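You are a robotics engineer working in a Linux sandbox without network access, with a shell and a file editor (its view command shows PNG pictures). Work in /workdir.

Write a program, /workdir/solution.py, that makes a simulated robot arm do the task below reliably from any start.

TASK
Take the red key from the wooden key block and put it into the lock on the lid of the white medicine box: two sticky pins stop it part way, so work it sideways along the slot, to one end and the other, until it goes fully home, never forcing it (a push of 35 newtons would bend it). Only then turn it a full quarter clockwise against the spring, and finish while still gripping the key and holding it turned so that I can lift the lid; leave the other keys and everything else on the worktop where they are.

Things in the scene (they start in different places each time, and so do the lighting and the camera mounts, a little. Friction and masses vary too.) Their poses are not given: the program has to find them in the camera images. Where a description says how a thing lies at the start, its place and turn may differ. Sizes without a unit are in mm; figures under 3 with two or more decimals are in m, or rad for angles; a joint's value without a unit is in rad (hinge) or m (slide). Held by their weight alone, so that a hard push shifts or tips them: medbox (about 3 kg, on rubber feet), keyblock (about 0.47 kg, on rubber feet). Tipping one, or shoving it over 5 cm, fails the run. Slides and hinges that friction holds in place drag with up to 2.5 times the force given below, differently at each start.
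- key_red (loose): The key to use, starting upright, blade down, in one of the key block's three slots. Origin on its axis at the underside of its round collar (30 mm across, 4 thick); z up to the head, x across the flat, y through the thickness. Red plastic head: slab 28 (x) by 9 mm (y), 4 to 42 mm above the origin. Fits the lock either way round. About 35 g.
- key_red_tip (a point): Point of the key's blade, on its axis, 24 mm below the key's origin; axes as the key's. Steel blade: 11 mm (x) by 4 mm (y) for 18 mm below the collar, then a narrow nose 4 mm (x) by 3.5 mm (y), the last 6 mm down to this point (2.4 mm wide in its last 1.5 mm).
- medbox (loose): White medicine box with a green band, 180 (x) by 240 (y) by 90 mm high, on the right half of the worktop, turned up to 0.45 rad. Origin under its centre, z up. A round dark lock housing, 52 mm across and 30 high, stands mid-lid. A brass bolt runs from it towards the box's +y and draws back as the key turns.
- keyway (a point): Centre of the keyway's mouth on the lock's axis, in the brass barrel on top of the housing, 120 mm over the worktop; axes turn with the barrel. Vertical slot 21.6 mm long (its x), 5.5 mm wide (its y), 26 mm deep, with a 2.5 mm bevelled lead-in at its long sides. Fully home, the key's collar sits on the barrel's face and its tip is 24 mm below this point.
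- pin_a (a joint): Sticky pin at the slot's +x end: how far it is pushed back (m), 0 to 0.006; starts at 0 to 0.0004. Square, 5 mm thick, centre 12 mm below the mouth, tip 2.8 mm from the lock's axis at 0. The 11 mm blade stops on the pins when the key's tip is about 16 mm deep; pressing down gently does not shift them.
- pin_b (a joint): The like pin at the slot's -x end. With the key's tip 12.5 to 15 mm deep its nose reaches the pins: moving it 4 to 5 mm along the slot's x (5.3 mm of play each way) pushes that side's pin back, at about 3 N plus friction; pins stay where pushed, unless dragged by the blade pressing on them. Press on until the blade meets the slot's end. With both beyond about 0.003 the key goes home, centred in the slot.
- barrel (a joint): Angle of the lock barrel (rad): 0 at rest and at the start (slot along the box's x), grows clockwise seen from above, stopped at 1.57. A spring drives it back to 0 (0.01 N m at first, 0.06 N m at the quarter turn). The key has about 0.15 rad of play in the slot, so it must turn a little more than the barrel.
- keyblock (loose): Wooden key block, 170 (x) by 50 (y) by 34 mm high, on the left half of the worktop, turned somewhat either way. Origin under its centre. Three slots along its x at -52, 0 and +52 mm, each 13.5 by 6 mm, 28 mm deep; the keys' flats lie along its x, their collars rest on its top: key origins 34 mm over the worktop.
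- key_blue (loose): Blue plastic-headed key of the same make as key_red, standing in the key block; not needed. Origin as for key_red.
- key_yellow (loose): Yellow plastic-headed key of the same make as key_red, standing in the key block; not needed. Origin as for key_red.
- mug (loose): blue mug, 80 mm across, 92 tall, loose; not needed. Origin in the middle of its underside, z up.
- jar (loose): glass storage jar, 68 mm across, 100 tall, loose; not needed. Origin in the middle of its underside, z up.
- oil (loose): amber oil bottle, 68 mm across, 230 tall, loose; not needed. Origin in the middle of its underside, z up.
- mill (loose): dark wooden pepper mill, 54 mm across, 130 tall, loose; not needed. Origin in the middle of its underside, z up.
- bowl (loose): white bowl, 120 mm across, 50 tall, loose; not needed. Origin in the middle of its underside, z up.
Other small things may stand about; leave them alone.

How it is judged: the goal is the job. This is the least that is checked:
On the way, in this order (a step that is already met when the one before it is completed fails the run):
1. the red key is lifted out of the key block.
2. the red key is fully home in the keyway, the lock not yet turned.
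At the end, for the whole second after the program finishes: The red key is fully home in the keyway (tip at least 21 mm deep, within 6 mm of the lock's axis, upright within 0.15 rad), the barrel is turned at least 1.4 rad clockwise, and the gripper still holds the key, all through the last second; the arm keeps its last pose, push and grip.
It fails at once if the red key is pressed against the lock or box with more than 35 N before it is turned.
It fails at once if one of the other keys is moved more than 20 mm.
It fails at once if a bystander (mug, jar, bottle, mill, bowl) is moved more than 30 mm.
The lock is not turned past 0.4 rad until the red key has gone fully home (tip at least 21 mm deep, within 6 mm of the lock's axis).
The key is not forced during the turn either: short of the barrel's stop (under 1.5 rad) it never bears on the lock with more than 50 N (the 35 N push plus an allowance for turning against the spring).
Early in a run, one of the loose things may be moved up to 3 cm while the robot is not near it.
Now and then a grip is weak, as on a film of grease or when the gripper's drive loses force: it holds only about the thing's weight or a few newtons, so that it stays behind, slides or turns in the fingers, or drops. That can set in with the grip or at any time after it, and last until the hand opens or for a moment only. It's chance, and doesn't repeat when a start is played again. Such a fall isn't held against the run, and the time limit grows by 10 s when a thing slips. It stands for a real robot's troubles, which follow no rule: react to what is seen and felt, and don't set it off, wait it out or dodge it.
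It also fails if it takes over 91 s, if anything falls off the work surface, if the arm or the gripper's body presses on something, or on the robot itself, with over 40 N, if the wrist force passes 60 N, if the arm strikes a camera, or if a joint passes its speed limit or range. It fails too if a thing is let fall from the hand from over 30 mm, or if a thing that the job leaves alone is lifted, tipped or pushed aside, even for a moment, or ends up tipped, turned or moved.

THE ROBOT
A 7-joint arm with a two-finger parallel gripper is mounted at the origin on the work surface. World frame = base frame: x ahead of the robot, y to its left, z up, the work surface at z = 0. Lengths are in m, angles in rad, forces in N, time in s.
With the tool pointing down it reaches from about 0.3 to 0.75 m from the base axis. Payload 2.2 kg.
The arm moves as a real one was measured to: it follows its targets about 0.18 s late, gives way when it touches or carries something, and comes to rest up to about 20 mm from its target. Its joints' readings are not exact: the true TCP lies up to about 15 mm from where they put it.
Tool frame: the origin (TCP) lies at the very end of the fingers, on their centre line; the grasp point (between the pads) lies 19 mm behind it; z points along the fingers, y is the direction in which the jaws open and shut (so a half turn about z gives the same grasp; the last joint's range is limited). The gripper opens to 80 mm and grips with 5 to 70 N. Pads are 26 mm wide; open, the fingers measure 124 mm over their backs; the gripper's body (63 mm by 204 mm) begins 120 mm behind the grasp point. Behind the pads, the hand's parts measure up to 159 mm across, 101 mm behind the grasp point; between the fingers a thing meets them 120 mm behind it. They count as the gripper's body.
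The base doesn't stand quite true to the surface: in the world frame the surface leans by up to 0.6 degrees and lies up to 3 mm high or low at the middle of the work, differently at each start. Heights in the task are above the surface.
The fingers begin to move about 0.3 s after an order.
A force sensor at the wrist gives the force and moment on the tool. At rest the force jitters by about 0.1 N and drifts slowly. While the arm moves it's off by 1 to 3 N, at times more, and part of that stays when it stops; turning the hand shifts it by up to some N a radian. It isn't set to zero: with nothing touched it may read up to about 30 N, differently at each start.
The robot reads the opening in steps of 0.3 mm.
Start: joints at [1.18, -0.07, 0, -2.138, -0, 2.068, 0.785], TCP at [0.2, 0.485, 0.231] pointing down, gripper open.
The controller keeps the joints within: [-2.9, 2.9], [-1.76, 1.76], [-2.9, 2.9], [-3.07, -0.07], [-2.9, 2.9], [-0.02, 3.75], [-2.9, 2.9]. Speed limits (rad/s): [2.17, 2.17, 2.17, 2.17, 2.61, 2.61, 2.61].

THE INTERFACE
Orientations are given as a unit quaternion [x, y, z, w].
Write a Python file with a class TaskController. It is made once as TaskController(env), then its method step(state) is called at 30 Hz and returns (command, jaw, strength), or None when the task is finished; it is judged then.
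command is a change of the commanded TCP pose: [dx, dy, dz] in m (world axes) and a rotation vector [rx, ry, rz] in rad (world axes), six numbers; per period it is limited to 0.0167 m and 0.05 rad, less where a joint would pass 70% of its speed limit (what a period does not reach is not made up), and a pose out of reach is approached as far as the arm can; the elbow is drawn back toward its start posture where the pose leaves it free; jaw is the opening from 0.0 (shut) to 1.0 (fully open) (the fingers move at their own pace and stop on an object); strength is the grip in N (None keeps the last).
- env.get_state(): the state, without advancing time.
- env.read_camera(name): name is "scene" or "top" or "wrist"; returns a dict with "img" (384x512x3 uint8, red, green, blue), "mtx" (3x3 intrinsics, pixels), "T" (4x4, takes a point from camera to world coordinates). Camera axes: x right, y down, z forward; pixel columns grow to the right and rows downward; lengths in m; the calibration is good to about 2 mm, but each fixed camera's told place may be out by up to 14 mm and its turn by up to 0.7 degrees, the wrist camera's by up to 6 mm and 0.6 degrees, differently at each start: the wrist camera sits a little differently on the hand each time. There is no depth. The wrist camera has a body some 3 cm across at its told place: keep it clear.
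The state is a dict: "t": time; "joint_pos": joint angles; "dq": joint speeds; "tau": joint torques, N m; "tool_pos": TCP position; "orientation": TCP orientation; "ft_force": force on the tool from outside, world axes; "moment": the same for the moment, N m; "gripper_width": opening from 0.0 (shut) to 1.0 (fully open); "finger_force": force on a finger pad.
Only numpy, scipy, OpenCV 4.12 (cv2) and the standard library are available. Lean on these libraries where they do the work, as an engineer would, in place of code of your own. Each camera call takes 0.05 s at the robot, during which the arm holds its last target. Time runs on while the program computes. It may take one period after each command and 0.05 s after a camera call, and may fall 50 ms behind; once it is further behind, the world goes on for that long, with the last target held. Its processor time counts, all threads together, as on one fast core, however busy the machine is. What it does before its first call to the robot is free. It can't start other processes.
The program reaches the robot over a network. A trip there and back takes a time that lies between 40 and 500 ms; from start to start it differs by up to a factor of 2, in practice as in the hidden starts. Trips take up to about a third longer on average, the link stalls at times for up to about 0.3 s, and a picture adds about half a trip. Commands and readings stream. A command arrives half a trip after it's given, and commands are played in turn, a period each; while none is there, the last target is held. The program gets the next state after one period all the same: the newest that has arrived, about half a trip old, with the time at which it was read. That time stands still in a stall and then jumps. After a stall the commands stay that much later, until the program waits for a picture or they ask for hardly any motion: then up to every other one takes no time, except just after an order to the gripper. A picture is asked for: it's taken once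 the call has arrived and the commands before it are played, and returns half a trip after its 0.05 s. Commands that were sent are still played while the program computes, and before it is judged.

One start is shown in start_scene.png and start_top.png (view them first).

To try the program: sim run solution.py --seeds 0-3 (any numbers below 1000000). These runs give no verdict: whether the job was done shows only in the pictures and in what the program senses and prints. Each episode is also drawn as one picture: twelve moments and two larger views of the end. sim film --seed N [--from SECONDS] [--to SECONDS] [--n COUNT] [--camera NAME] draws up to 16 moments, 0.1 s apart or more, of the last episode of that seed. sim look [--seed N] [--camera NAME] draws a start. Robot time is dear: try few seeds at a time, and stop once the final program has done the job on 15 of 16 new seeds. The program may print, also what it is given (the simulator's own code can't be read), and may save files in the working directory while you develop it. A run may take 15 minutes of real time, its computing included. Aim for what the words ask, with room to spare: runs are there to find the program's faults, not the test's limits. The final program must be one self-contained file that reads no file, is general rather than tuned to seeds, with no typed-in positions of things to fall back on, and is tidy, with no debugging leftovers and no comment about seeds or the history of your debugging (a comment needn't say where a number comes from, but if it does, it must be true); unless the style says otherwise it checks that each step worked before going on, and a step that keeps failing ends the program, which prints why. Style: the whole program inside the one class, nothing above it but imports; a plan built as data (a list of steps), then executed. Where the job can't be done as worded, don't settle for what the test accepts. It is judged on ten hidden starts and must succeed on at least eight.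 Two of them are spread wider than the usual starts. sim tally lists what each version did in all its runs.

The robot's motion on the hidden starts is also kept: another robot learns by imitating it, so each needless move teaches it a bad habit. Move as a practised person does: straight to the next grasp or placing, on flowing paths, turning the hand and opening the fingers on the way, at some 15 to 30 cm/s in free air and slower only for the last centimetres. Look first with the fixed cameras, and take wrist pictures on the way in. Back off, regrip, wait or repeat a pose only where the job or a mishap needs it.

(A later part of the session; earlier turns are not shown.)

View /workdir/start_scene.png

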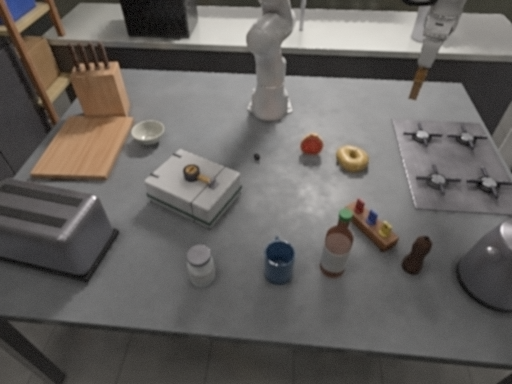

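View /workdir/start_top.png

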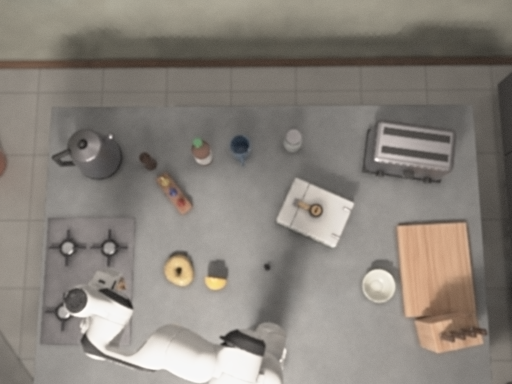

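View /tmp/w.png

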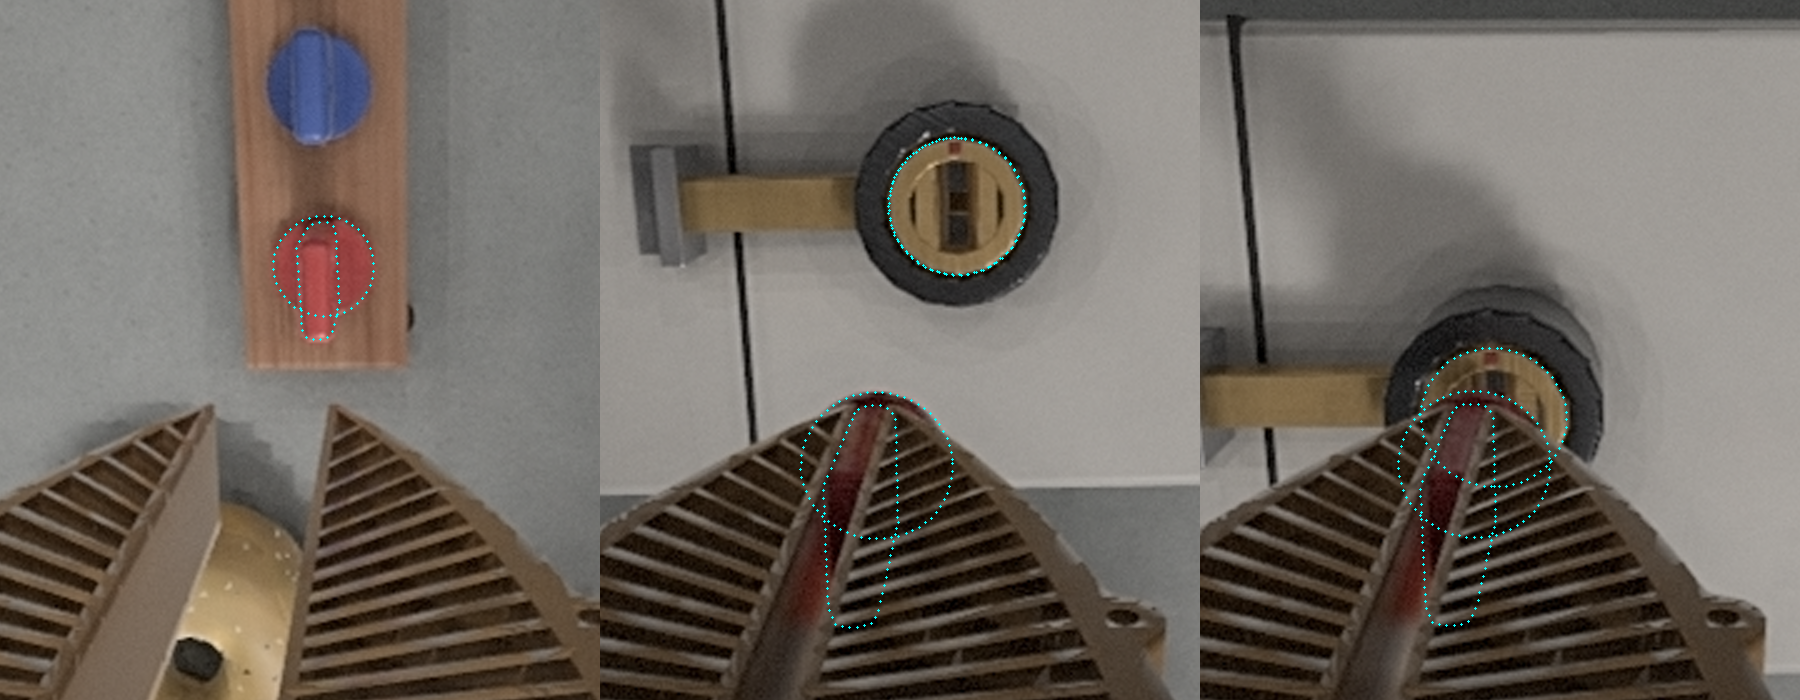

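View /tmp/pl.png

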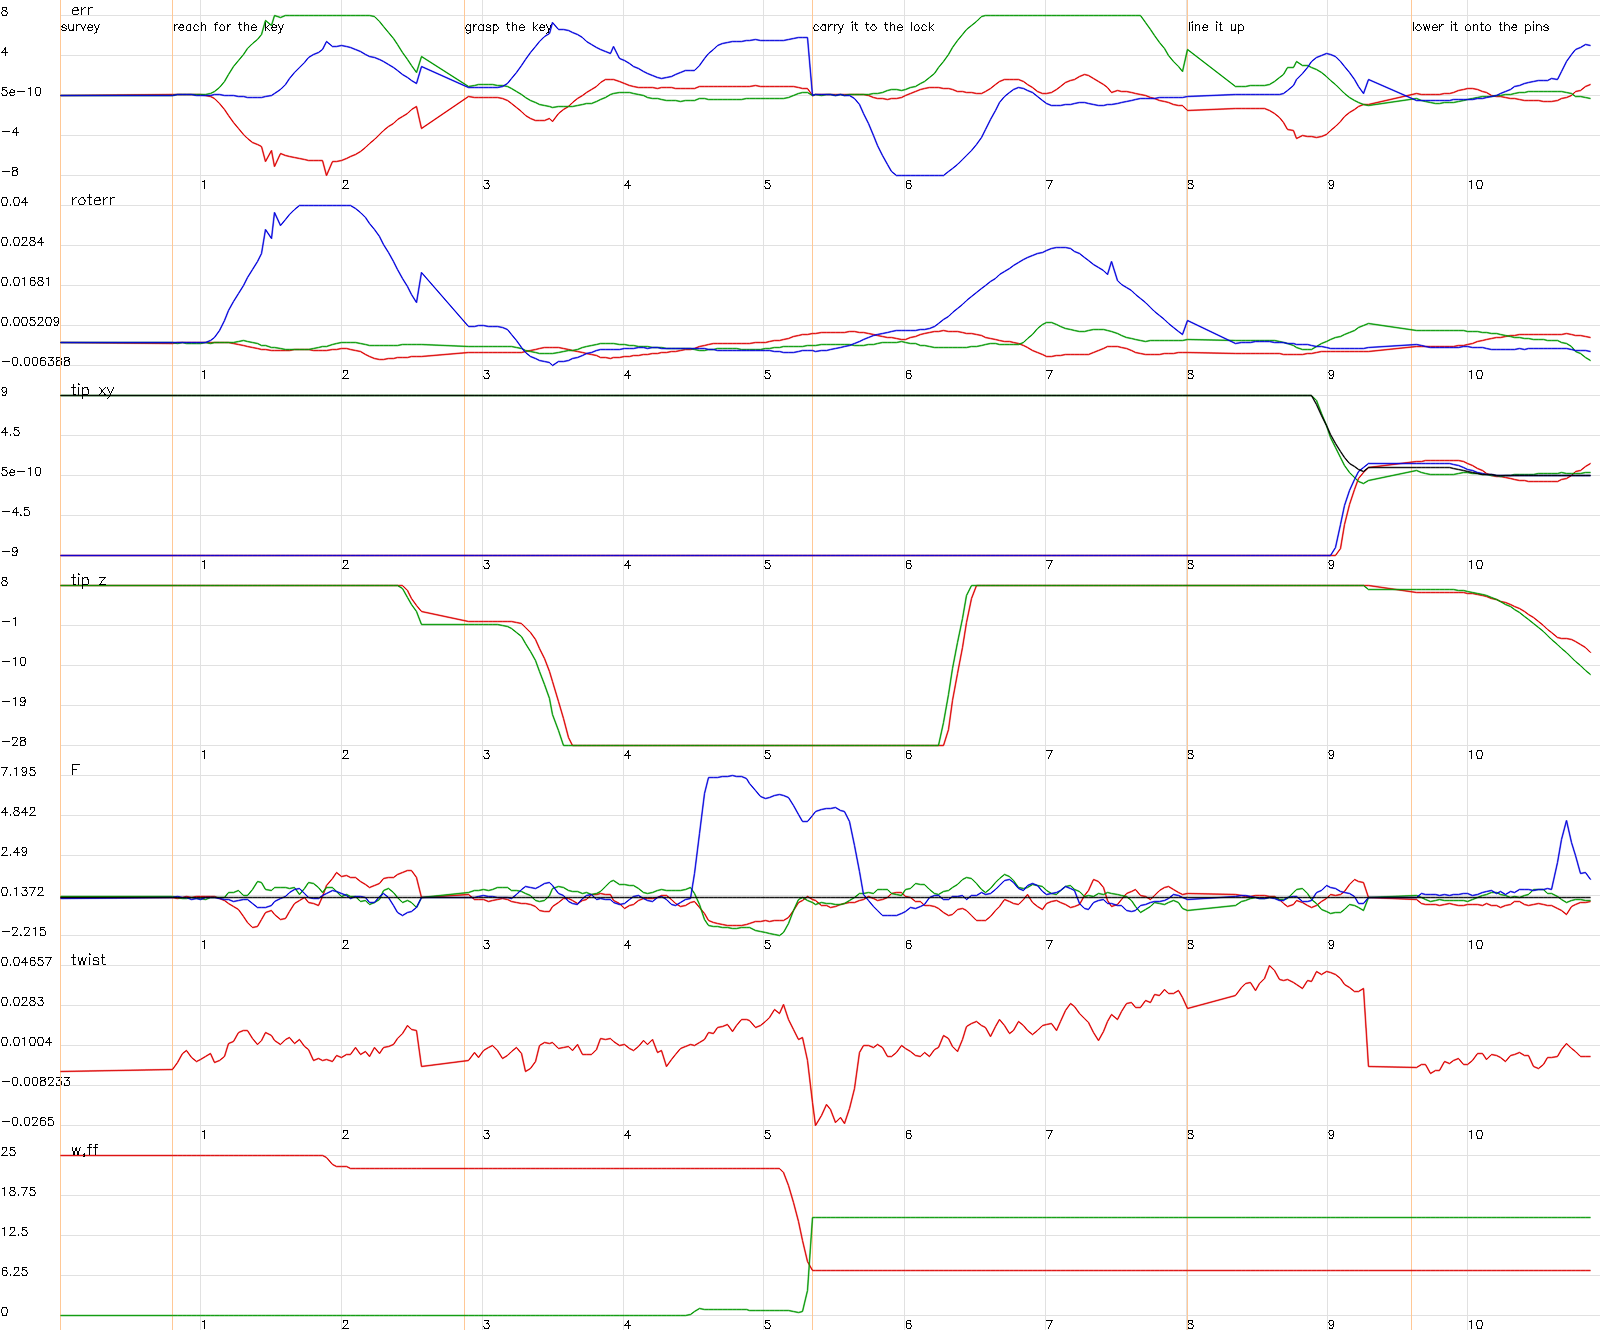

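```bash
cd /workdir; cat > /tmp/c.py <<'E'
import pickle,cv2,numpy as np
ims=[]
for s in (0,1):
    d=pickle.load(open(f'data/run_{s}.pkl','rb'));print(d['lag'],[p['state']['t'] for p in d['pics']])
    im=d['pics'][3]['img'][200:330,160:260];r,g,b=cv2.split(im.astype(np.float32))
    f=lambda x:cv2.resize(x,None,fx=6,fy=6,interpolation=cv2.INTER_CUBIC)
    gr=lambda x:np.dstack([np.clip(x,0,255).astype(np.uint8)]*3)
    ims.append(np.hstack([f(((im[...,::-1]/255)**.6*255).astype(np.uint8)),f(gr((r-2*g+b)*4)),f(gr((r-2*g+b)/(r+g+b+20)*600))]))
cv2.imwrite('/tmp/w.png',np.vstack(ims))
E
python3 /tmp/c.py; python3 dev/show.py 1 4 >/dev/null; python3 /tmp/c.py
```

View /tmp/w.png

View /tmp/pl.png

```text
7 [0.225, 0.5333, 2.875, 8.325, 9.6]
8 [0.2417, 0.575, 3.2083, 8.6917, 10.0]
7 [0.225, 0.5333, 2.875, 8.325, 9.6]
8 [0.2417, 0.575, 3.2083, 8.6917, 10.0]
```

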